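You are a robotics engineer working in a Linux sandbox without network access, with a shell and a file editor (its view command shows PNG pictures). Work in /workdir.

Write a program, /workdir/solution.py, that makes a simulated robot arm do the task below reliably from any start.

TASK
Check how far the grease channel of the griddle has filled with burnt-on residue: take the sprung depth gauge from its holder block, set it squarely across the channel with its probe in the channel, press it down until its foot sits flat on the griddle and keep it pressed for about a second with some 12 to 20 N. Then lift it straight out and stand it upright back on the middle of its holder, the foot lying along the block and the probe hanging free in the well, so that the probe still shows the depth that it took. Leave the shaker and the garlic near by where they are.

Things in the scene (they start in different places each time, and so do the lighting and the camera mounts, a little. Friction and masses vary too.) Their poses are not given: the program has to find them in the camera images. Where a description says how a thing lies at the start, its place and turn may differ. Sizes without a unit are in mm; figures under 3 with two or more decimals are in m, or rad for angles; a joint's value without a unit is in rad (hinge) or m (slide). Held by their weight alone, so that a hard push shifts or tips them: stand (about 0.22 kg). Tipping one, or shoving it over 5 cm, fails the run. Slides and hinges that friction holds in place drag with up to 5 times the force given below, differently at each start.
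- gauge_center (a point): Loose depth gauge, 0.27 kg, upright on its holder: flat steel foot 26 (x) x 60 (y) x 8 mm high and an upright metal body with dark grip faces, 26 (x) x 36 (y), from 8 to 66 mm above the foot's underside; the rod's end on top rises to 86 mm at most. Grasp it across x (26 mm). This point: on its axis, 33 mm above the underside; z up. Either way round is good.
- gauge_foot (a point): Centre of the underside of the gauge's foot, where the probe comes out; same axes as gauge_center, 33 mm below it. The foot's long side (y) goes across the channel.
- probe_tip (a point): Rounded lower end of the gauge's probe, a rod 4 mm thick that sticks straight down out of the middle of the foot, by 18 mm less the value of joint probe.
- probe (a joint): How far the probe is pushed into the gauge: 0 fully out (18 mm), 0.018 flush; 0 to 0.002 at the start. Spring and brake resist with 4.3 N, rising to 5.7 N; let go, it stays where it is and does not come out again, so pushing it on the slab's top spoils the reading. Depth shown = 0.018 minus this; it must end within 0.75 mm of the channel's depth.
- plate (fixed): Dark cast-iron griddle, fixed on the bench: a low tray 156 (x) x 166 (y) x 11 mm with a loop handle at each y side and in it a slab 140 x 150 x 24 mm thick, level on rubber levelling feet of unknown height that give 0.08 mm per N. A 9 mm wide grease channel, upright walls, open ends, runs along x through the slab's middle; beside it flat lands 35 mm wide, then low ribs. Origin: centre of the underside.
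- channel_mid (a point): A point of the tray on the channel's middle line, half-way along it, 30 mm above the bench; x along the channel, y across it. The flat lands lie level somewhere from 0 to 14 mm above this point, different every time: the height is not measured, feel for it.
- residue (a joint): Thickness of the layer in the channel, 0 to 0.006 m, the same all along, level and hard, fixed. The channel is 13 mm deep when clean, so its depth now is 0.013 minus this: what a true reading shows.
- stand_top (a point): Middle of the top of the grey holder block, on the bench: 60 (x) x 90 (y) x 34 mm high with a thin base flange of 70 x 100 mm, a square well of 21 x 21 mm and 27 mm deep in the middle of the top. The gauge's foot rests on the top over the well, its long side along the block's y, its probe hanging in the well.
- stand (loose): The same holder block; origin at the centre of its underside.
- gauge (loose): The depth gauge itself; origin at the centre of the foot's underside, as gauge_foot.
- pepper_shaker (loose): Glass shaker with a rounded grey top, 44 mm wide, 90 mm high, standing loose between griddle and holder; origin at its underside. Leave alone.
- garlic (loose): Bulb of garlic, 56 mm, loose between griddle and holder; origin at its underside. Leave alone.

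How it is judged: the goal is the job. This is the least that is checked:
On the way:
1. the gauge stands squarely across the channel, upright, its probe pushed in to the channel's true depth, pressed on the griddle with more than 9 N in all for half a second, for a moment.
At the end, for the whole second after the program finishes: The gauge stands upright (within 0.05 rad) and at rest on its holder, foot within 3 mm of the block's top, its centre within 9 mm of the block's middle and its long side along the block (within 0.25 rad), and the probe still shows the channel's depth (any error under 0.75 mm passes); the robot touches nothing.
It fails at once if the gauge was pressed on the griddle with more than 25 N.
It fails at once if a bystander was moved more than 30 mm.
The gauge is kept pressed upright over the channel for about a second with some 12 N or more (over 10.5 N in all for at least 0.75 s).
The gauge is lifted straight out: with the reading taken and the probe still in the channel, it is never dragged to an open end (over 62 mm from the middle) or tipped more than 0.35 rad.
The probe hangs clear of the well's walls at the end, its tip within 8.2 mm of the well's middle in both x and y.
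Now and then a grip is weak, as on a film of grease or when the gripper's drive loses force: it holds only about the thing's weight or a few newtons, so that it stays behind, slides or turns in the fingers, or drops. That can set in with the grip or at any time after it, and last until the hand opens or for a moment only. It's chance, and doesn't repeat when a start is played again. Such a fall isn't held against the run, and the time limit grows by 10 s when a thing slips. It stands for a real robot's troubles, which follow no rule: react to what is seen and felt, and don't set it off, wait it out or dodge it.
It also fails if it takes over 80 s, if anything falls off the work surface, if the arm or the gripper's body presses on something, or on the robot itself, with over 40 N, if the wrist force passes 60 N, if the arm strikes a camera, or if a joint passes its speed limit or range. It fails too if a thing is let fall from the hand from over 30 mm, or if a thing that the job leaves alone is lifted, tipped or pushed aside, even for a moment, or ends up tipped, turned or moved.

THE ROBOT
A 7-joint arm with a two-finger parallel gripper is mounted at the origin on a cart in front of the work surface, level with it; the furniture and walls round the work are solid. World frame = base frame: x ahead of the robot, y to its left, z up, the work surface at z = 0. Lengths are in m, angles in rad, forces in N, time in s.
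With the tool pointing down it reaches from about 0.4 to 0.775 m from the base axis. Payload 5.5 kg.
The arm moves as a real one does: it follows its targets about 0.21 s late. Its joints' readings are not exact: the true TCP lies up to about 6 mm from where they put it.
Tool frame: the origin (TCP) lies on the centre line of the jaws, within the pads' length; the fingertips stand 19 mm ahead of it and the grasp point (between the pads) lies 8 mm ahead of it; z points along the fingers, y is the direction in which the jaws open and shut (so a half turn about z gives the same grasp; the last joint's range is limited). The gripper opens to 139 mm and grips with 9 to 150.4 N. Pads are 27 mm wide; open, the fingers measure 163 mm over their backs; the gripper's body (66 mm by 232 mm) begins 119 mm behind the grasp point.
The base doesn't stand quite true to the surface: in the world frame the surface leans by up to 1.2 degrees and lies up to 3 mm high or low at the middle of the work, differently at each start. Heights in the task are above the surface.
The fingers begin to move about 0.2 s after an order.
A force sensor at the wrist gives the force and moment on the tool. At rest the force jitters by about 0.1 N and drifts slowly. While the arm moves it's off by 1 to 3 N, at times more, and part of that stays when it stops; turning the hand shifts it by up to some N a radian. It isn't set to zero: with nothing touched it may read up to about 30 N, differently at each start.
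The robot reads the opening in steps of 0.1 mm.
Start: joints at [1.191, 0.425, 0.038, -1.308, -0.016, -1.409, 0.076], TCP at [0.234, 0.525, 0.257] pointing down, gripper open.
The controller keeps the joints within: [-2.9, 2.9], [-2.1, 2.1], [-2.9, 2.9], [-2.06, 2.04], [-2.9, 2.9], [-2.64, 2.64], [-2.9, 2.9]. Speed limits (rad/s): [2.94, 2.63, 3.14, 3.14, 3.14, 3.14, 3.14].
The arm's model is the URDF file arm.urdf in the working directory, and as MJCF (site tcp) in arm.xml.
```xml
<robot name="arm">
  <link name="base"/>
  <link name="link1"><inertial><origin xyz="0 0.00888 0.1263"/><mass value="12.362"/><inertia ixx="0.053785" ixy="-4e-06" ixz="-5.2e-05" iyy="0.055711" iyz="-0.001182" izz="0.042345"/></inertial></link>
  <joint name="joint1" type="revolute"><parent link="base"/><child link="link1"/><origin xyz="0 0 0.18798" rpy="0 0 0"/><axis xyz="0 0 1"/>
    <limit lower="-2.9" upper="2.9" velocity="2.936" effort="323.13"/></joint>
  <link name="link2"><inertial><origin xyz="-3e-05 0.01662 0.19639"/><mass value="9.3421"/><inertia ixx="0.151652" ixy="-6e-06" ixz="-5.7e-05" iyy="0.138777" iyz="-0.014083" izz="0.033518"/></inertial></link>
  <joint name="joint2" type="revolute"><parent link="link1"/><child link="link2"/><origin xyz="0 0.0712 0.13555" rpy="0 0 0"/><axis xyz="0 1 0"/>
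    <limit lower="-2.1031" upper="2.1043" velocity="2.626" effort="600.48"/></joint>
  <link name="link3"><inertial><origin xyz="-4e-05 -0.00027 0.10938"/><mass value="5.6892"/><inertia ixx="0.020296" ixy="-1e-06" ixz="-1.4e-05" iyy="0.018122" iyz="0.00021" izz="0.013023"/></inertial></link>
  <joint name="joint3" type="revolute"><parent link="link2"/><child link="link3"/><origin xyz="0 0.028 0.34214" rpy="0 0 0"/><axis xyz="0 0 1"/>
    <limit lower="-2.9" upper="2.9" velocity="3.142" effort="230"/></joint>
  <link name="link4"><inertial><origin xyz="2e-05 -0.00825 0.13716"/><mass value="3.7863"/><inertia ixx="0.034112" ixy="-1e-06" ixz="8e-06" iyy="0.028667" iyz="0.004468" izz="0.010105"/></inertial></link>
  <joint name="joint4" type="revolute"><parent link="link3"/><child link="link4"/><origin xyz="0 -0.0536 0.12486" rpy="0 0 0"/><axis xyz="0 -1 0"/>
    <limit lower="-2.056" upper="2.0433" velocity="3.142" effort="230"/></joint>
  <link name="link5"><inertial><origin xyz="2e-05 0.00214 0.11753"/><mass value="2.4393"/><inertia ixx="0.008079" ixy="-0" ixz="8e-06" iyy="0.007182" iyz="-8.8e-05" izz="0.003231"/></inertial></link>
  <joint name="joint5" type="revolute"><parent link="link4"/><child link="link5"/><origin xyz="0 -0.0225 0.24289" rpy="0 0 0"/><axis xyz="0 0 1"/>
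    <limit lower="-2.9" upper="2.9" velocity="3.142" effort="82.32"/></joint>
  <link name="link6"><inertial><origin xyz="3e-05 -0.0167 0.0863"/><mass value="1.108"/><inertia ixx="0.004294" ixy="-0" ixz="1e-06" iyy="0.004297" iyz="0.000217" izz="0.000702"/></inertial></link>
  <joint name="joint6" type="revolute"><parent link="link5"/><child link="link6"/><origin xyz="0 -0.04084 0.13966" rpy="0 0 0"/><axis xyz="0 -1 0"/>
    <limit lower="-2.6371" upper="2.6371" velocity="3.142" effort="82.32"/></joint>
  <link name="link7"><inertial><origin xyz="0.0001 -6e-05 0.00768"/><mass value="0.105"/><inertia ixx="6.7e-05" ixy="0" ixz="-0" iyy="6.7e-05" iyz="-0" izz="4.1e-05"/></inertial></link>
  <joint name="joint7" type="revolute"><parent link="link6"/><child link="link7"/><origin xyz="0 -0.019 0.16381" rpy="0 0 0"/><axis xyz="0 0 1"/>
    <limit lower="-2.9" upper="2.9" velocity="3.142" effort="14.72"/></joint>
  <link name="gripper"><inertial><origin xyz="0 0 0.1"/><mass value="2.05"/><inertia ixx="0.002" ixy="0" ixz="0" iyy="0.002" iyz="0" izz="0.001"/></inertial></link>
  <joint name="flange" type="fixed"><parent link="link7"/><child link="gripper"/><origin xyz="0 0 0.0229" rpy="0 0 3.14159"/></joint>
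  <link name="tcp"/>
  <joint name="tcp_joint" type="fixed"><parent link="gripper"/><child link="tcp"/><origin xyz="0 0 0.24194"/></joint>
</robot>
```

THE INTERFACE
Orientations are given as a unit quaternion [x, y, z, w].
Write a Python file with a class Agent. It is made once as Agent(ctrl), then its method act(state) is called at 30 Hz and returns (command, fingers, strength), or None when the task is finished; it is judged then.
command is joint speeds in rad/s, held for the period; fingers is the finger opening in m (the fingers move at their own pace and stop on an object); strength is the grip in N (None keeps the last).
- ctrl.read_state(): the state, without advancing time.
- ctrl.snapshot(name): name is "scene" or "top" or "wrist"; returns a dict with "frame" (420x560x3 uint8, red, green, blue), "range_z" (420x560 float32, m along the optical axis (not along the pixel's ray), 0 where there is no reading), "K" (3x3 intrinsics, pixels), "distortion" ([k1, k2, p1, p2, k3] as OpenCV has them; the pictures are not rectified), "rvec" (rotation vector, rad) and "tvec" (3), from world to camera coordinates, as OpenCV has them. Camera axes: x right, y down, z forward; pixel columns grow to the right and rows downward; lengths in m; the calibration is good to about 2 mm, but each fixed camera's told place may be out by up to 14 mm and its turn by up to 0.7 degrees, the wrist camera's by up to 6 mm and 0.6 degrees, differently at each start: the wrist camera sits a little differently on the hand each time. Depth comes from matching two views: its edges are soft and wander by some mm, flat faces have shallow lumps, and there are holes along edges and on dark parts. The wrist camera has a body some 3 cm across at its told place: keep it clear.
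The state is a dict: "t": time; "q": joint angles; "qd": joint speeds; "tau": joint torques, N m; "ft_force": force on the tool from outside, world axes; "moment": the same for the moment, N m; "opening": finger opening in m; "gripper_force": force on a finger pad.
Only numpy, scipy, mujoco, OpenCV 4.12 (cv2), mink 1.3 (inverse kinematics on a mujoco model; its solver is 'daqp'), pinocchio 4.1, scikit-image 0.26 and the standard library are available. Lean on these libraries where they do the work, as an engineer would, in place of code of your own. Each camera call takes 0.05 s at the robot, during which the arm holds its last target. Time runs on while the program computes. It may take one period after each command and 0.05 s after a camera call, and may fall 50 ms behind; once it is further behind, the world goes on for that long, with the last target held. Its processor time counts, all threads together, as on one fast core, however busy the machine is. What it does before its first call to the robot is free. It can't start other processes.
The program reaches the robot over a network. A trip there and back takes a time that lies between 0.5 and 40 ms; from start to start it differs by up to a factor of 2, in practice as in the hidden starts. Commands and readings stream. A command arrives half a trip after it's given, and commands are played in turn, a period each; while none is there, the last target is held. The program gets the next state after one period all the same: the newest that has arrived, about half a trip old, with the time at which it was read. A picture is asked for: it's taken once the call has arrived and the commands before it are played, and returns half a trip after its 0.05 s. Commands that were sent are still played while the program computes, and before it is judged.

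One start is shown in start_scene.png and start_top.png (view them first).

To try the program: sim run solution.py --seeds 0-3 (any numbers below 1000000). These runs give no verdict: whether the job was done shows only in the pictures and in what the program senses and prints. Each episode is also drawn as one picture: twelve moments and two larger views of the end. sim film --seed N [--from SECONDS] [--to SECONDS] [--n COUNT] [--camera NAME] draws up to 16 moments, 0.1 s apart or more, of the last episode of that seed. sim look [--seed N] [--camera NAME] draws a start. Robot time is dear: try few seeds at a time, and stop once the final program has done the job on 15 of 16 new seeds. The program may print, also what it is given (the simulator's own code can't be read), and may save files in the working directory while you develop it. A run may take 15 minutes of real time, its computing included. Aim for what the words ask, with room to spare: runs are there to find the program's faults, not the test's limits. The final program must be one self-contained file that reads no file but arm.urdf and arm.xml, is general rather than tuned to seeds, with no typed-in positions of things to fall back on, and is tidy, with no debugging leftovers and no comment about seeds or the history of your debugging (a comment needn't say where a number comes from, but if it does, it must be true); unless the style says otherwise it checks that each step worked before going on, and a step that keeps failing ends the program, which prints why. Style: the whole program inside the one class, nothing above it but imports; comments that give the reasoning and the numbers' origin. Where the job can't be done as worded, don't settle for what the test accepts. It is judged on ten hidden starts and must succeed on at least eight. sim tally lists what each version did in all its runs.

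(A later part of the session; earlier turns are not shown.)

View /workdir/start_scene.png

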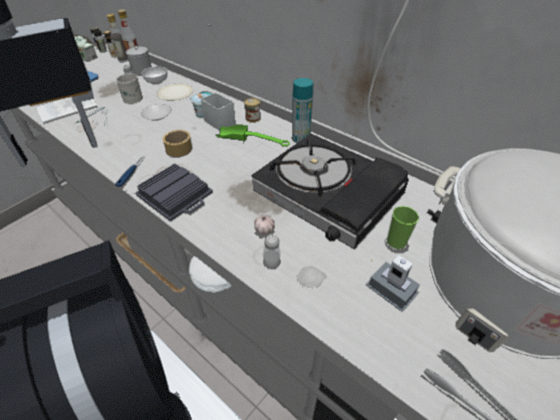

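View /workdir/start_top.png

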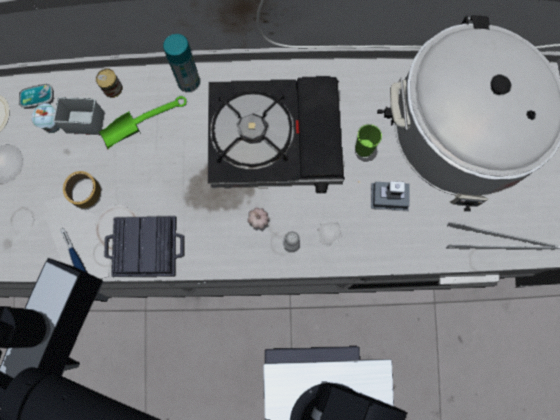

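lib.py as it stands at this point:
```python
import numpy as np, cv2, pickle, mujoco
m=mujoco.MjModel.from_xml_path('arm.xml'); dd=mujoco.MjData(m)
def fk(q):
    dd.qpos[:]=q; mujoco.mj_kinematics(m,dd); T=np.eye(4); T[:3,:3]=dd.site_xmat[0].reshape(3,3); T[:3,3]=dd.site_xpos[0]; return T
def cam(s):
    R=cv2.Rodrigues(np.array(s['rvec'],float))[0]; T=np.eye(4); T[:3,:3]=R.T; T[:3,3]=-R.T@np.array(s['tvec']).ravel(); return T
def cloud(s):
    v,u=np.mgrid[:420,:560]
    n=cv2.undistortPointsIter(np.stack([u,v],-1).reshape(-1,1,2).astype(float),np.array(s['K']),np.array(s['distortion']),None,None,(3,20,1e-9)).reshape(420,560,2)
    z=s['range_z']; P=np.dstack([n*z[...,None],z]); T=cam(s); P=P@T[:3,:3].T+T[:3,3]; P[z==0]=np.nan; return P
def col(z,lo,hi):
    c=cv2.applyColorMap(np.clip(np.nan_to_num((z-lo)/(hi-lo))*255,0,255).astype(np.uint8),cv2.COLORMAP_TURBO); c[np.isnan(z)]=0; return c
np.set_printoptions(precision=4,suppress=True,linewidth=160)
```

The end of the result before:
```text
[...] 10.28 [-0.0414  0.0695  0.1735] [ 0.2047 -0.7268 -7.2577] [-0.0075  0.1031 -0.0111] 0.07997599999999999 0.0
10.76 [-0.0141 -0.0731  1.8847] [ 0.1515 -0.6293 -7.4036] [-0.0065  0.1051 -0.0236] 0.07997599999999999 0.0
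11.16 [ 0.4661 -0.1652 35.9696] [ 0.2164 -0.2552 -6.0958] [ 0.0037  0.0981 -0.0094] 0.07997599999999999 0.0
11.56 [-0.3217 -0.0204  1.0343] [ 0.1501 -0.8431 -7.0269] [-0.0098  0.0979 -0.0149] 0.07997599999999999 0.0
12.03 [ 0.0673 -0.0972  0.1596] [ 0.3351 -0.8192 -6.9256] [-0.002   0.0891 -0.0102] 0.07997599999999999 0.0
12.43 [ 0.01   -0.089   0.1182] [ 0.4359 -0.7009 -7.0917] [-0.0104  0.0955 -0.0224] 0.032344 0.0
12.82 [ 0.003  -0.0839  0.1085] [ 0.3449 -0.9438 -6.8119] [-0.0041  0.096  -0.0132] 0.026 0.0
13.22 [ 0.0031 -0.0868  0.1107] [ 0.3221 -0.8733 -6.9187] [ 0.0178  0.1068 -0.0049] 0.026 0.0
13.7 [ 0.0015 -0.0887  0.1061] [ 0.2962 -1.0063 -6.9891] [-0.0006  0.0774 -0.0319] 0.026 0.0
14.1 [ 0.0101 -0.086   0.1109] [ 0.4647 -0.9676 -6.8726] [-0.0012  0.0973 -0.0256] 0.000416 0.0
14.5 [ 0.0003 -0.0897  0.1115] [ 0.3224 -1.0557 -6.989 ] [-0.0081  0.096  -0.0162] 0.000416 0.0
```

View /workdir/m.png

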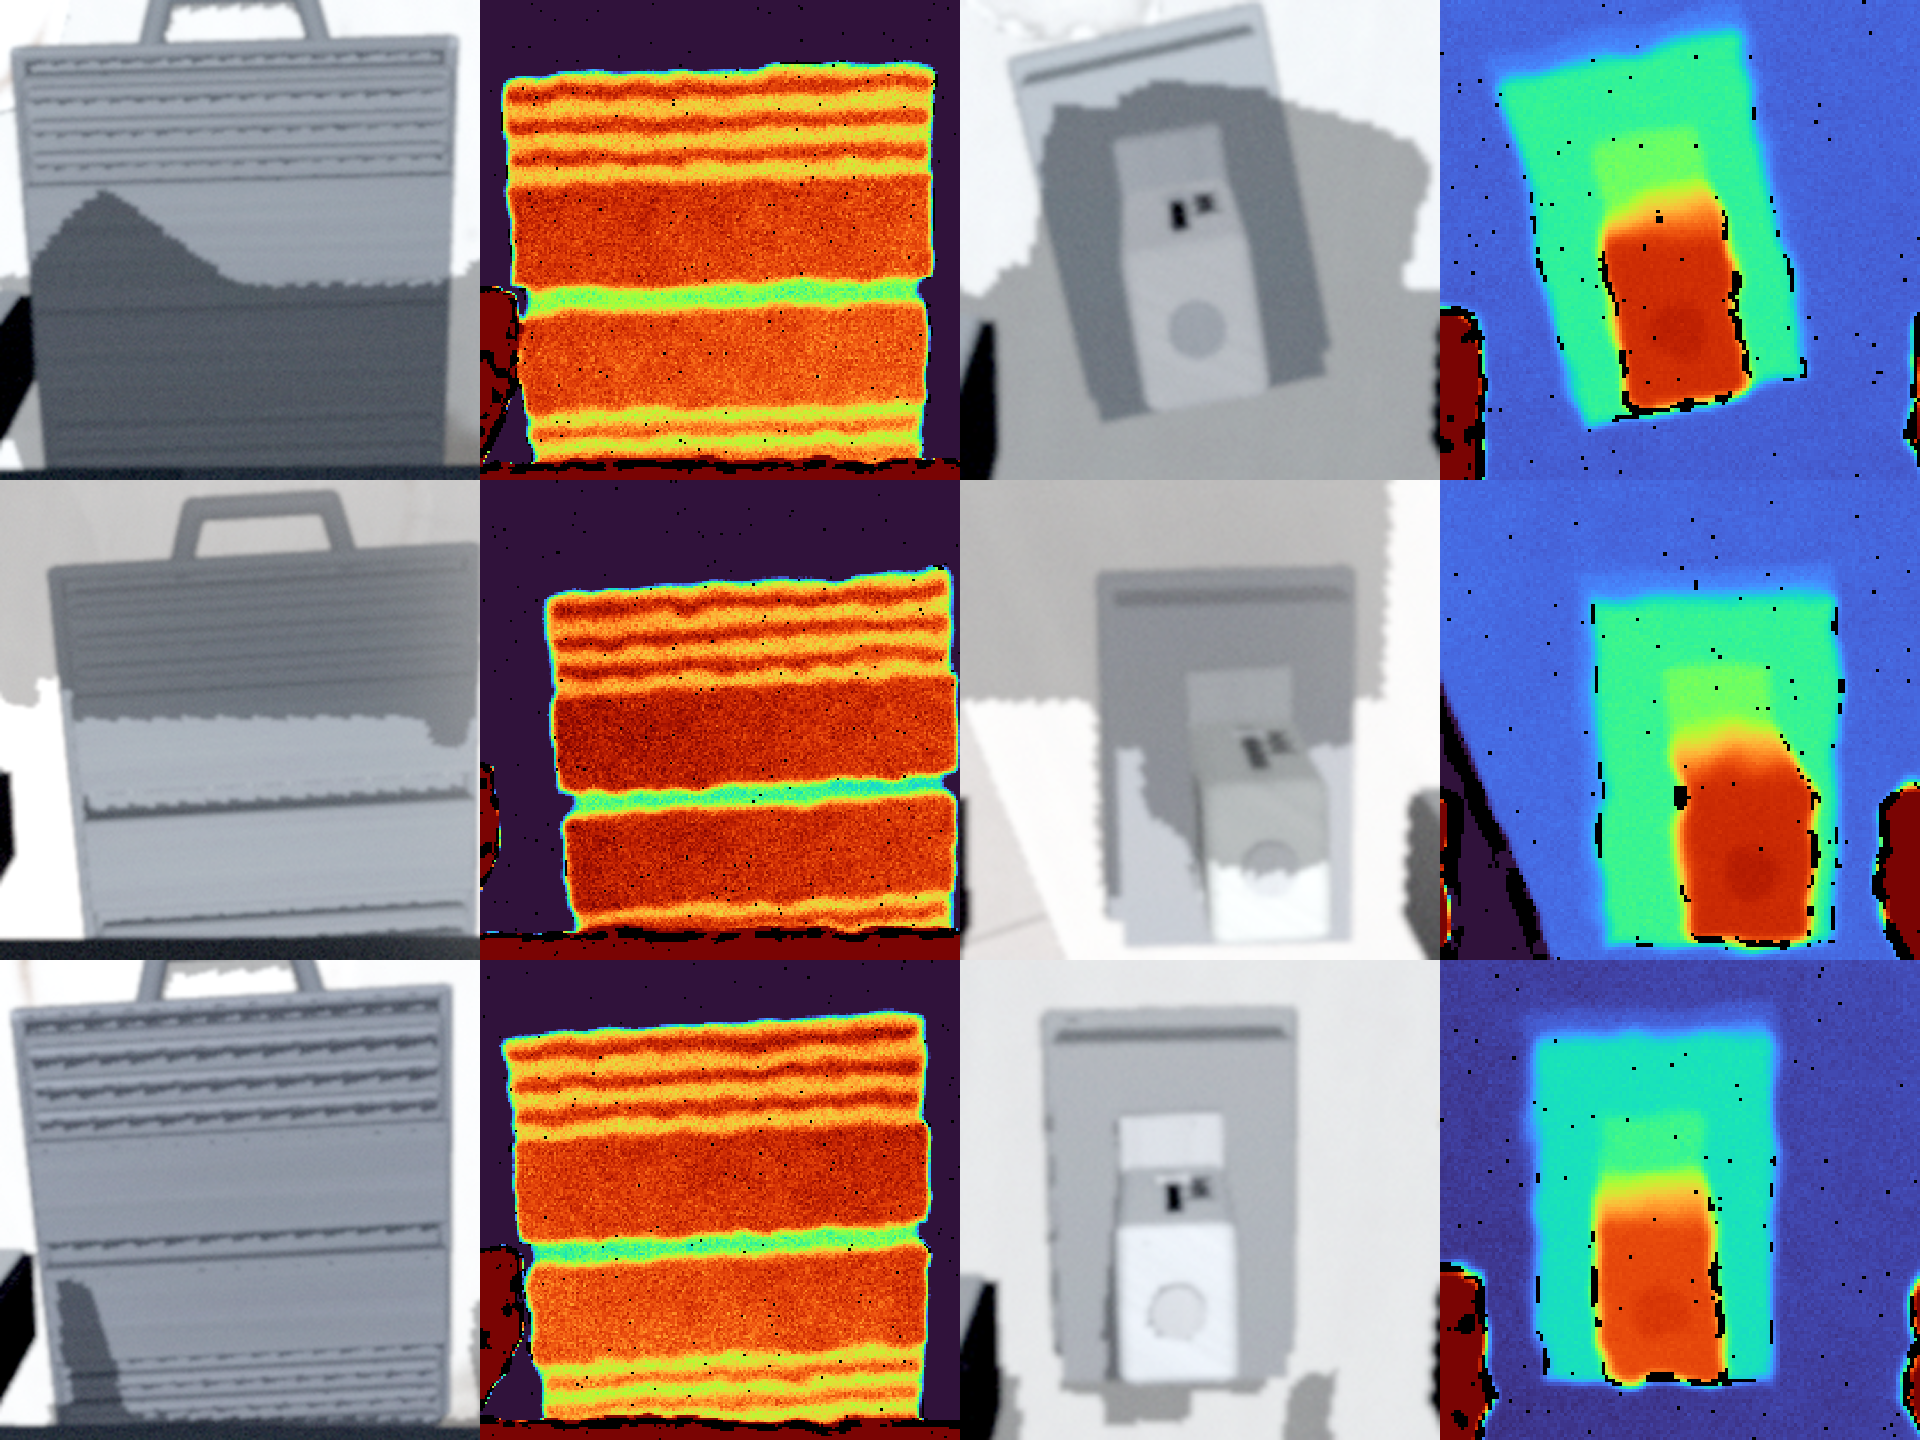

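```bash
cd /workdir; cat > t1.py <<'E'
from lib import *
ims=[]
for f in ('2.6826','0.6506','-0.2030'):
  log,p=pickle.load(open(f'd/e1_{f}.pkl','rb'))
  row=[]
  for k in ('g0.2','s0.22','s0.15','f26'):
    s=p[k]; T=fk(s['st']['q']); P=(cloud(s)-T[:3,3])@T[:3,:3]; o=s['st']['opening']
    Q=P[np.isfinite(P[...,0])]
    W=cloud(s).reshape(-1,3); W=W[np.isfinite(W[:,0])]; c=np.zeros(3)
    for tol in (.02,.008,.004,.002):
        A=np.c_[W[:,:2]-T[:2,3],np.ones(len(W))]; kk=abs(A@c-W[:,2])<tol; c=np.linalg.lstsq(A[kk],W[kk,2],rcond=None)[0]
    out=[]
    for sg in (1,-1):
        F=Q[(Q[:,2]>-.03)&(Q[:,2]<.005)&(abs(Q[:,0])<.03)&(abs(sg*Q[:,1]-o/2)<.03)&(sg*Q[:,1]>0)]
        out+= [np.percentile(F[:,0],80),np.percentile(sg*F[:,1],15)-o/2]
    print(f,k,np.array(out)*1e3,'plane',np.degrees(c[:2]),c[2]*1e3,np.std((A@c-W[:,2])[kk])*1e3)
    if k=='s0.22':
      F=Q[(Q[:,2]>-.12)&(Q[:,2]<.04)]
      for a,b in ((0,2),(1,2),(1,0)):
        im=np.full((500,500,3),255,np.uint8)
        im[::30]=220; im[:,10::30]=220; im[360]=0; im[:,250]=0
        u=(F[:,a]*3000+250).astype(int); v=(F[:,b]*3000+360).astype(int); kk=(u>=0)&(u<500)&(v>=0)&(v<500)
        im[v[kk],u[kk]]=col(F[kk,2][None],-.1,.03)[0]; row.append(im)
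  ims.append(np.hstack(row))
cv2.imwrite('m.png',np.vstack(ims))
E
python t1.py
```

View /workdir/m.png

```text
2.6826 g0.2 [ 9.9127  0.5728  9.5104 -1.4614] plane [-0.2172  1.0661] 11.228221358557825 0.824693992466808
2.6826 s0.22 [10.7228  0.9691 10.3704 -1.238 ] plane [0.0609 0.5959] 4.613231858393301 0.834242664894004
2.6826 s0.15 [10.8099  1.4782  9.8773 -1.3913] plane [0.0503 0.5838] 4.676546893174778 0.7828440055874852
2.6826 f26 [10.6846  1.1071 10.7494  0.3235] plane [0.0528 0.5734] 4.6792868394806995 0.7836203482914695
0.6506 g0.2 [10.8318 -4.8627 10.5775  3.7424] plane [-0.7934  0.2173] 5.111333568677534 0.8338206912078284
0.6506 s0.22 [11.1685 -4.7954 11.4827  4.1889] plane [-0.5917 -0.158 ] 6.123357477223475 0.8350175665895927
0.6506 s0.15 [11.4227 -4.6341 11.498   4.0744] plane [-0.5927 -0.1797] 5.918693692016803 0.7824386444154056
0.6506 f26 [11.3542 -4.2716 11.4668  5.4221] plane [-0.5905 -0.1747] 5.907086599139997 0.7838487885315976
-0.2030 g0.2 [ 8.4075  0.6187  8.9667 -1.4621] plane [0.7149 1.1934] 6.7940175757006305 0.8288095063306434
-0.2030 s0.22 [ 8.7551  0.6584  9.028  -1.0092] plane [1.0105 0.9364] -1.7694114303943682 0.8367684597162732
-0.2030 s0.15 [ 8.8796  0.7623  9.3535 -1.035 ] plane [1.0078 0.9157] -1.709752375722752 0.7875296354277329
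-0.2030 f26 [9.5915 1.5165 9.4115 0.7958] plane [1.0173 0.9016] -1.6880695502152487 0.7844909887900584
```

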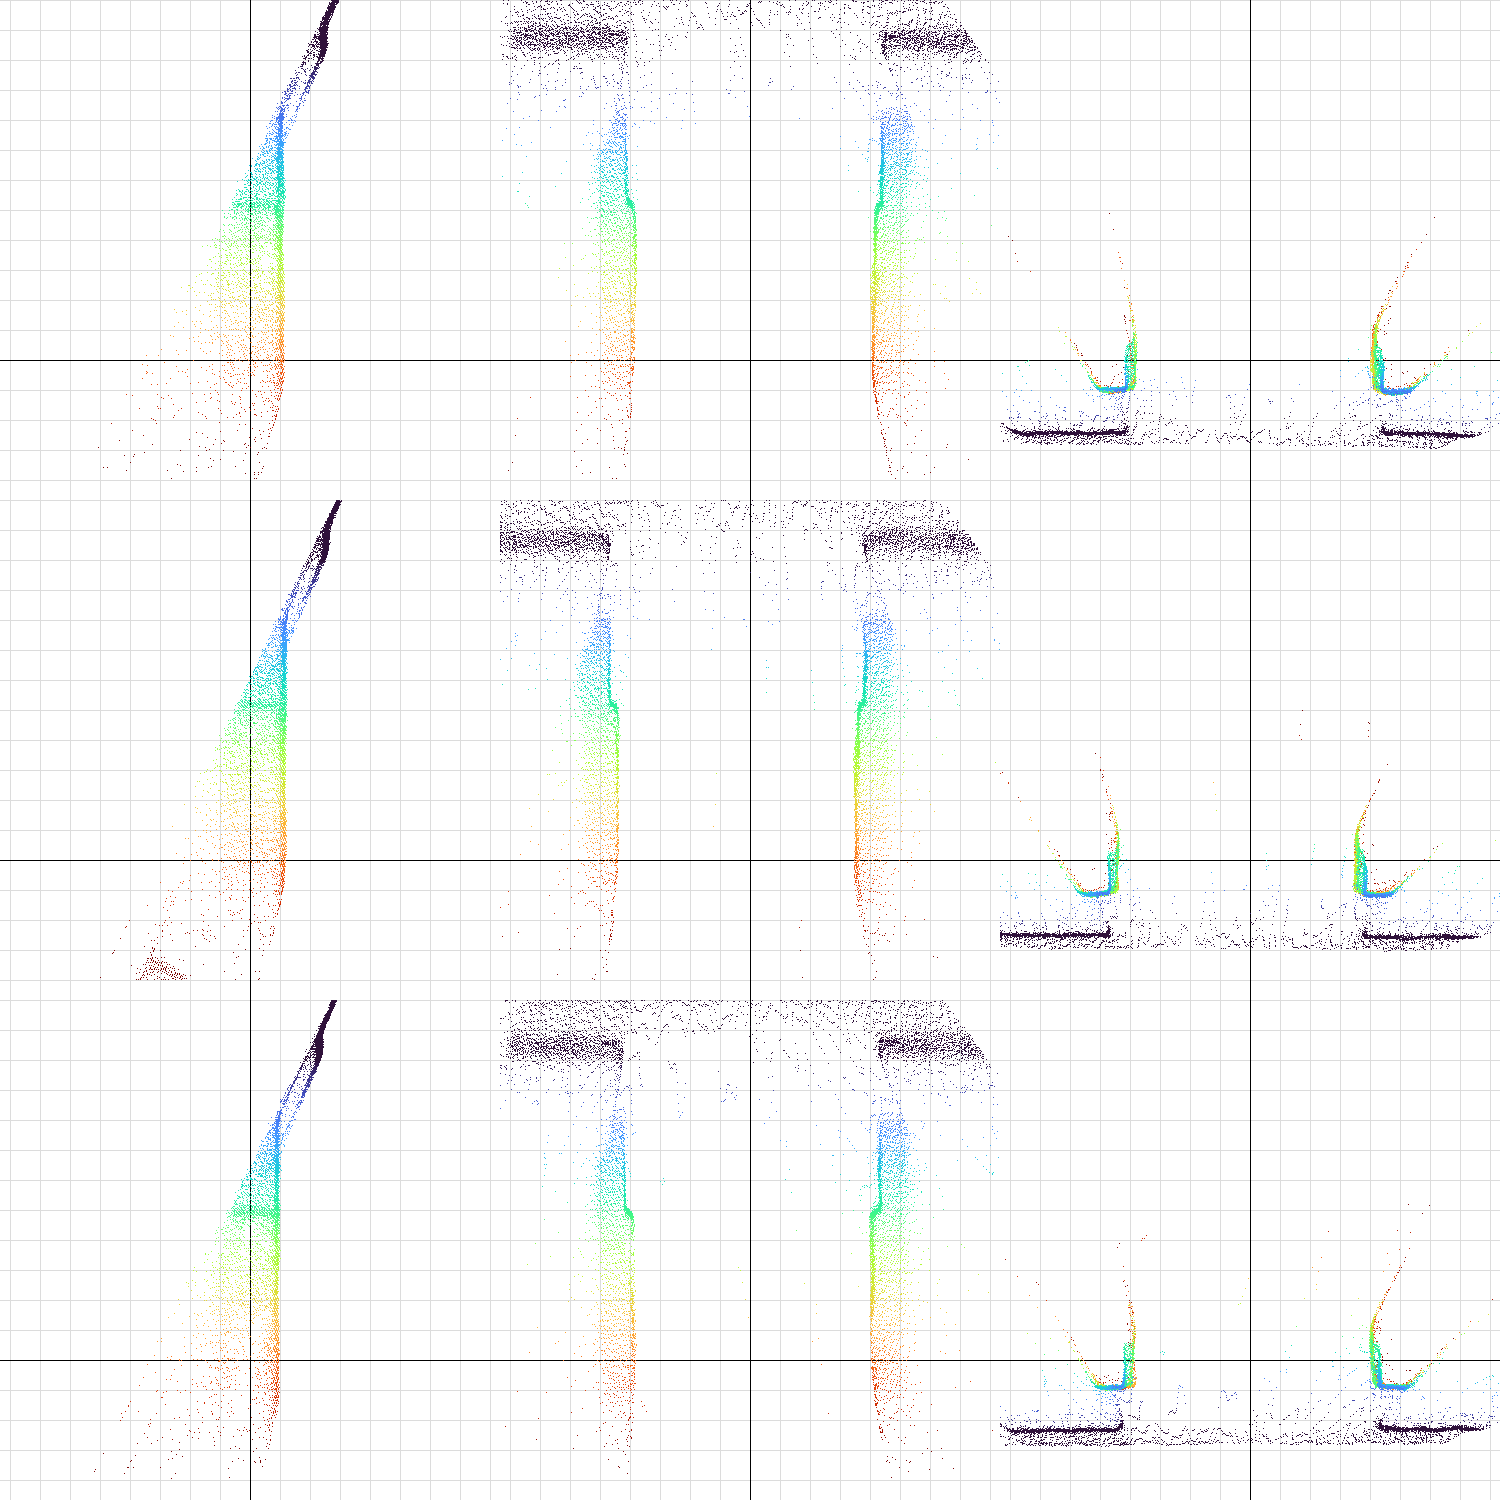

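```bash
cd /workdir; cat > core.py <<'E'
import cv2
import mink
import mujoco
import numpy as np
from scipy.optimize import least_squares
from scipy.spatial.transform import Rotation


class Agent:
    DT = 1 / 30
    GAUGE = np.array([[-13, -30, 0, 13, 30, 8], [-13, -18, 8, 13, 18, 66]]) / 1000
    HOLDER = np.array([[-30, -45, -34, 30, 45, 0], [-35, -50, -34, 35, 50, -31]]) / 1000
    GRIDDLE = np.array([[-70, 4.5, -24, 70, 75, 0], [-70, -75, -24, 70, -4.5, 0],
                        [-70, -75, -24, 70, 75, -10], [-78, -83, -37, 78, 83, -26]]) / 1000
    GRIP = 60.0
    GRASP_HEIGHT = 0.038
    CARRY = 0.135

    class Failure(Exception):
        pass

    def __init__(self, ctrl):
        self.ctrl = ctrl
        self.model = mujoco.MjModel.from_xml_path("arm.xml")
        self.data = mujoco.MjData(self.model)
        self.config = mink.Configuration(self.model)
        self.reach = mink.FrameTask("tcp", "site", position_cost=1.0, orientation_cost=0.5)
        self.posture = mink.PostureTask(self.model, cost=[0, 0, 2e-3, 0, 0, 0, 0], gain=0.05)
        self.posture.set_target(np.zeros(7))
        self.limits = [mink.ConfigurationLimit(self.model, min_distance_from_limits=0.03),
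                       mink.VelocityLimit(self.model, {f"joint{i}": 1.8 for i in range(1, 8)})]
        self.rays = {}
        self.fingers, self.strength = 0.07, self.GRIP
        self.script = None
        self.wrenches = []
        self.mount = None
        self.mount_error = np.zeros(3)

    def act(self, state):
        self.state = state
        self.hand = self.forward(state["q"])
        self.wrenches.append(np.r_[state["ft_force"], state["moment"]])
        if self.script is None:
            self.config.update(np.array(state["q"]))
            self.goal = self.hand
            self.script = self.job()
        try:
            return next(self.script), self.fingers, self.strength
        except self.Failure as why:
            print(f"Stopped at {state['t']:.1f} s: {why}")
        except StopIteration:
            pass
        return None

    @staticmethod
    def pose(p=(0, 0, 0), turn=(0, 0, 0)):
        T = np.eye(4)
        T[:3, :3], T[:3, 3] = Rotation.from_rotvec(turn).as_matrix(), p
        return T

    @staticmethod
    def apply(T, points):
        return points @ T[:3, :3].T + T[:3, 3]

    def forward(self, q):
        self.data.qpos[:] = q
        mujoco.mj_kinematics(self.model, self.data)
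        T = self.pose(self.data.site_xpos[0])
        T[:3, :3] = self.data.site_xmat[0].reshape(3, 3)
        return T

    def over(self, thing, height, x=0.0, y=0.0):
        return thing @ self.pose((x, y, height), np.pi * np.sqrt([0.5, 0.5, 0]))

    def step(self, goal):
        self.goal = goal
        self.reach.set_target(mink.SE3.from_matrix(goal))
        speeds = mink.solve_ik(self.config, [self.reach, self.posture], self.DT, "daqp",
                               damping=1e-8, limits=self.limits)
        self.config.integrate_inplace(speeds, self.DT)
        return speeds

    def wait(self, seconds):
        for _ in range(round(seconds / self.DT)):
            yield self.step(self.goal)

    def move(self, target, speed=0.4, settle=0.0):
        start = self.goal
        shift = target[:3, 3] - start[:3, 3]
        turn = Rotation.from_matrix(target[:3, :3] @ start[:3, :3].T).as_rotvec()
        length, angle = np.linalg.norm(shift), np.linalg.norm(turn)
        seconds = max(1.875 * length / speed, np.sqrt(5.8 * length / 0.8), 1.875 * angle / 1.0, 0.2)
        for u in np.linspace(0, 1, int(seconds / self.DT) + 2)[1:]:
            s = u ** 3 * (10 - 15 * u + 6 * u * u)
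            goal = self.pose(start[:3, 3] + s * shift, s * turn)
            goal[:3, :3] = goal[:3, :3] @ start[:3, :3]
            yield self.step(goal)
        yield from self.wait(settle)

    def look(self, name="wrist"):
        shot = self.ctrl.snapshot(name)
        K, depth = np.array(shot["K"]), shot["range_z"]
        if name not in self.rays:
            pixels = np.dstack(np.meshgrid(np.arange(depth.shape[1]), np.arange(depth.shape[0])))
            flat = cv2.undistortPoints(pixels.reshape(-1, 1, 2).astype(np.float32), K, np.array(shot["distortion"]))
            self.rays[name] = np.dstack([flat.reshape(pixels.shape), np.ones_like(depth)])
        camera = np.linalg.inv(self.pose(np.ravel(shot["tvec"]), np.ravel(shot["rvec"])))
        view = dict(rays=self.rays[name], depth=depth, K=K, valid=depth > 0, shot=shot)
        local = view["rays"] * depth[..., None]
        if name == "wrist":
            if self.mount is None:
                self.mount = np.linalg.inv(self.hand) @ camera
            view["hand"] = camera @ np.linalg.inv(self.mount)
            mount = self.pose(-self.mount_error) @ self.mount
            camera = view["hand"] @ mount
            view["in_hand"] = P = self.apply(mount, local)
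            own = (P[..., 2] < -0.07) | ((P[..., 2] < 0.025) & (abs(P[..., 0]) < 0.03) & (abs(P[..., 1]) > self.state["opening"] / 2 + 0.001))
            view["valid"] &= cv2.dilate((own & view["valid"]).astype(np.uint8), np.ones((5, 5))) == 0
        view["camera"] = camera
        view["points"] = self.apply(camera, local[view["valid"]])
        return view

    def calibrate(self, view):
        P = view["in_hand"][view["depth"] > 0]
        P = P[(P[:, 2] > -0.045) & (P[:, 2] < 0) & (abs(P[:, 0]) < 0.005)]
        half = self.state["opening"] / 2
        pads = [P[abs(P[:, 1] - side * half) < 0.015, 1] for side in (1, -1)]
        self.mount_error[1] += (np.percentile(pads[0], 25) + np.percentile(pads[1], 75)) / 2

    def bench(self, view, centre, radius):
        P = view["points"][::7]
        P = P[(np.hypot(*(P[:, :2] - centre).T) < radius) & (np.hypot(P[:, 0], P[:, 1]) > 0.33) & (abs(P[:, 2]) < 0.04)]
        A = np.c_[P[:, :2] - centre, np.ones(len(P))]
        c = np.array([0, 0, np.percentile(P[:, 2], 25)])
        for tolerance in (0.015, 0.01, 0.006, 0.004, 0.003):
            near = abs(A @ c - P[:, 2]) < tolerance
            c = np.linalg.lstsq(A[near], P[near, 2], rcond=None)[0]
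        return self.pose((*centre, c[2]), (c[1], -c[0], 0))

    def search(self, view, bench, span, cell, boxes, height, yaws):
        P = self.apply(np.linalg.inv(bench), view["points"])
        P = P[(abs(P[:, :2]) < span).all(1) & (P[:, 2] > -0.03)]
        shape = (2 * np.array(span) / cell).astype(int) + 1
        index = np.ravel_multi_index(((P[:, :2] + span) / cell).astype(int).T, shape)
        count = np.bincount(index, minlength=shape.prod())
        H = (np.bincount(index, np.clip(P[:, 2], 0, 0.15), shape.prod()) / np.maximum(count, 1)).reshape(shape).astype(np.float32)
        seen = (count > 0).reshape(shape).astype(np.float32)
        extent = boxes[:, 3:5].max(0) + 0.015
        n = int(np.hypot(*extent) / cell)
        grid = np.dstack(np.mgrid[-n:n + 1, -n:n + 1]) * cell
        slide = lambda image, kernel: cv2.filter2D(image, -1, kernel.astype(np.float32), borderType=cv2.BORDER_CONSTANT)
        best = (np.inf, None)
        for yaw in yaws:
            xy = grid @ np.array([[np.cos(yaw), -np.sin(yaw)], [np.sin(yaw), np.cos(yaw)]])
            relief = np.max([((xy > b[:2]) & (xy < b[3:5])).all(2) * (b[5] + height) for b in boxes], axis=0)
            window = (abs(xy) < extent).all(2)
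            cover = slide(seen, window)
            error = (slide(H * H, window) - 2 * slide(H, relief) + slide(seen, relief ** 2)) / np.maximum(cover, 1)
            error[cover < 0.6 * window.sum()] = np.inf
            at = np.unravel_index(error.argmin(), shape)
            if error[at] < best[0]:
                best = (error[at], bench @ self.pose((*((np.array(at) + 0.5) * cell - span), height), (0, 0, yaw)))
        print('search',np.sqrt(best[0]))
        return best[1]

    @staticmethod
    def render(rays, camera, thing, boxes):
        T = (np.linalg.inv(thing) @ camera).astype(np.float32)
        slope = 1 / (T[:3, :3] @ rays.reshape(-1, 3).T + np.float32(1e-9))
        depth = np.full(slope.shape[1], 1.0, np.float32)
        for box in boxes.astype(np.float32):
            a, b = ((corner - T[:3, 3])[:, None] * slope for corner in (box[:3], box[3:]))
            enter, leave = np.minimum(a, b).max(0), np.maximum(a, b).min(0)
            depth = np.where((enter < leave) & (enter > 0), np.minimum(depth, enter), depth)
        return depth.reshape(rays.shape[:2])

    def fit(self, view, boxes, guess, free, backdrop, region=None):
        camera = view["camera"]
        region = boxes if region is None else region
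        corners = np.array([(x, y, z) for b in region for x in b[0::3] for y in b[1::3] for z in b[2::3]])
        pixels = self.apply(np.linalg.inv(camera) @ guess, corners) @ view["K"].T
        pixels = (pixels[:, :2] / pixels[:, 2:]).astype(np.int32)
        (u0, v0), (u1, v1) = np.maximum(pixels.min(0) - 10, 0), pixels.max(0) + 10
        crop = np.s_[v0:v1, u0:u1]
        rays, depth, valid = np.ascontiguousarray(view["rays"][crop]), view["depth"][crop], view["valid"][crop]
        blur = lambda image: cv2.GaussianBlur(image, (0, 0), 1.5)
        far = np.min([self.render(rays, camera, *thing) for thing in backdrop], axis=0)
        filled = blur(depth * valid) / np.maximum(blur(valid.astype(np.float32)), 1e-6)
        weight = 1 / (0.001 + np.hypot(*np.gradient(filled)))[valid]
        unit = np.array([1, 1, 1, 30, 30, 30])[free]

        def placed(x):
            change = np.zeros(6)
            change[free] = (x - 1) * unit
            return guess @ self.pose(change[:3], change[3:])

        def residual(x):
            return (blur(np.minimum(far, self.render(rays, camera, placed(x), boxes))) - depth)[valid] * weight

        x = np.ones(len(free))
        for step, scale in ((2e-3, 4.0), (6e-4, 1.5)):
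            result = least_squares(residual, x, "3-point", loss="soft_l1", f_scale=scale, diff_step=step, xtol=3e-5, max_nfev=6, x_scale=1.0)
            x = result.x
        found = placed(x)
        own = (self.render(rays, camera, found, boxes) < far)[valid]
        return found, np.mean(abs(result.fun[own]) < 2.5) if own.sum() > 200 else 0.0
    FLOOR=np.array([[-1,-1,-1,1,1,0.]])
E
cat > t2.py <<'E'
from lib import *
import time, core
class C:
    def snapshot(s,n): return s.s
def overlay(a,view,things,k=4):
    im=view['shot']['frame'][...,::-1].astype(float); im=(255*np.clip((np.log(im+1)-3.4)/(2.1),0,1)).astype(np.uint8)
    im=cv2.resize(im,None,fx=k,fy=k,interpolation=cv2.INTER_CUBIC); allp=[]
    for T,boxes in things:
        for b in boxes:
            c=np.array([(x,y,z) for x in b[0::3] for y in b[1::3] for z in b[2::3]])
            p=cv2.projectPoints(a.apply(np.linalg.inv(view['camera'])@T,c),np.zeros(3),np.zeros(3),view['K'],np.array(view['shot']['distortion']))[0][:,0]; p=(p+.5)*k-.5; allp+=list(p)
            for i,j in ((1,3),(3,7),(7,5),(5,1)): cv2.line(im,tuple(np.round(p[i]).astype(int)),tuple(np.round(p[j]).astype(int)),(0,0,255),1)
    allp=np.array(allp); c=(allp.min(0)+allp.max(0))/2; w=np.ptp(allp,axis=0).max()+40
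    return cv2.resize(cv2.getRectSubPix(im,(int(w),int(w)),tuple(c)),(480,480),interpolation=cv2.INTER_AREA)
def pr(T): return (T[:3,3]*1e3).round(1), np.degrees(np.arctan2(T[1,0],T[0,0])).round(2)
if __name__=='__main__':
  rows=[]
  for f in ('2.6826','0.6506','-0.2030'):
    log,p=pickle.load(open(f'd/e1_{f}.pkl','rb')); c=C(); a=core.Agent(c); row=[]
    for k in ('g0.2','g0.12','s0.22','s0.15'):
        c.s=p[k]; a.state=p[k]['st']; a.hand=a.forward(a.state['q']); t=time.time()
        v=a.look(); b=a.bench(v,a.hand[:2,3],.2); t1=time.time()
        if k[0]=='g':
            g=a.search(v,b,(.14,.14),.002,a.GRIDDLE,.037,np.radians(np.arange(-90,90,5))); t2=time.time()
            g2,q=a.fit(v,a.GRIDDLE,g,[0,1,2,5],[(b,a.FLOOR)],np.array([[-.075,-.025,0,.075,.025,0]])); print(k,pr(g),pr(g2),q); row.append(overlay(a,v,[(g2,a.GRIDDLE)]))
        else:
            B=np.r_[a.HOLDER,a.GAUGE]
            g=a.search(v,b,(.1,.1),.002,B,.034,np.radians(np.arange(-90,90,5))); t2=time.time()
            h,q=a.fit(v,a.HOLDER,g,[0,1,2,5],[(b,a.FLOOR),(g,a.GAUGE)])
            g2,q2=a.fit(v,a.GAUGE,h,[0,1,2,5],[(b,a.FLOOR),(h,a.HOLDER)]); print(k,pr(g),pr(h),pr(g2),q,q2); row.append(overlay(a,v,[(h,a.HOLDER),(g2,a.GAUGE)]))
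        print('   t',t1-t,t2-t1,time.time()-t2)
    rows.append(np.hstack(row))
  cv2.imwrite('m.png',np.vstack(rows))
E
OMP_NUM_THREADS=1 python t2.py
```

View /workdir/m.png

```text
search 0.00909065
g0.2 (array([587.3, 396.6,  48.2]), np.float64(-15.0)) (array([586.6, 396.9,  52.7]), np.float64(-13.08)) 0.9947159841479525
   t 0.19539928436279297 3.0262372493743896 0.22551774978637695
search 0.0077658994
g0.12 (array([587.6, 400.4,  48.4]), np.float64(75.0)) (array([587.7, 400. ,  52.4]), np.float64(76.38)) 0.7234909270460437
   t 0.04893088340759277 2.7258009910583496 0.17003846168518066
search 0.015518336
s0.22 (array([517.1, -95.3,  38.6]), np.float64(20.0)) (array([514.9, -91.9,  38.8]), np.float64(17.49)) (array([517.5, -95. ,  39. ]), np.float64(15.71)) 0.9864067709669146 0.9595732734418866
   t 0.03557610511779785 1.4045066833496094 0.0825660228729248
search 0.014352563
s0.15 (array([517.5, -95.5,  38.7]), np.float64(15.0)) (array([515.5, -92.5,  38.9]), np.float64(17.66)) (array([517.6, -95. ,  39. ]), np.float64(14.87)) 0.9981217129977461 0.9470029239766082
   t 0.025377750396728516 1.1452577114105225 0.1038820743560791
search 0.008878503
g0.2 (array([521.6, 433.2,  41.9]), np.float64(15.0)) (array([520.9, 435.2,  39.4]), np.float64(13.08)) 0.9733547623075621
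   t 0.2411210536956787 2.2344348430633545 0.07979130744934082
search 0.008036214
g0.12 (array([522.1, 434.9,  41.7]), np.float64(15.0)) (array([521.1, 435.3,  39.4]), np.float64(13.06)) 0.9828979182638439
   t 0.03528857231140137 1.8404598236083984 0.15377283096313477
search 0.01531942
s0.22 (array([ 427.7, -197. ,   40.1]), np.float64(-15.0)) (array([ 425.4, -196.1,   40.1]), np.float64(-18.17)) (array([ 426.9, -196.2,   40.2]), np.float64(-14.99)) 0.9906542056074766 0.9686192468619247
   t 0.04174613952636719 1.4638960361480713 0.10082530975341797
search 0.014802913
s0.15 (array([ 425.9, -197.1,   39.9]), np.float64(-20.0)) (array([ 425.3, -195.9,   40. ]), np.float64(-18.41)) (array([ 426.4, -195.9,   40. ]), np.float64(-16.87)) 0.994770716009654 0.9553035356904603
   t 0.04219555854797363 1.4870917797088623 0.11984825134277344
search 0.008095943
g0.2 (array([500.4, 436.4,  43.6]), np.float64(-10.01)) (array([500.2, 437.5,  45. ]), np.float64(-11.8)) 0.9772037720377204
   t 0.07317948341369629 2.466811418533325 0.1577765941619873
search 0.0075572096
g0.12 (array([500.9, 436.1,  43.7]), np.float64(-10.01)) (array([499.7, 437.5,  45. ]), np.float64(-12.19)) 0.9882667881756564
   t 0.04665017127990723 2.4867210388183594 0.1139059066772461
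search 0.015200915
s0.22 (array([ 538.4, -135.6,   32. ]), np.float64(9.99)) (array([ 539.7, -131.3,   32.2]), np.float64(5.91)) (array([ 539.9, -133.1,   32.5]), np.float64(7.3)) 0.9552910052910053 0.9788329519450801
   t 0.03760099411010742 1.5111002922058105 0.11736488342285156
search 0.015796285
s0.15 (array([ 538.5, -133.6,   32.1]), np.float64(9.99)) (array([ 539.1, -131.2,   32.5]), np.float64(6.3)) (array([ 539.4, -133.2,   32.3]), np.float64(9.21)) 0.9863307947666471 0.9558548447437336
   t 0.03906702995300293 1.486694097518921 0.13371586799621582
```

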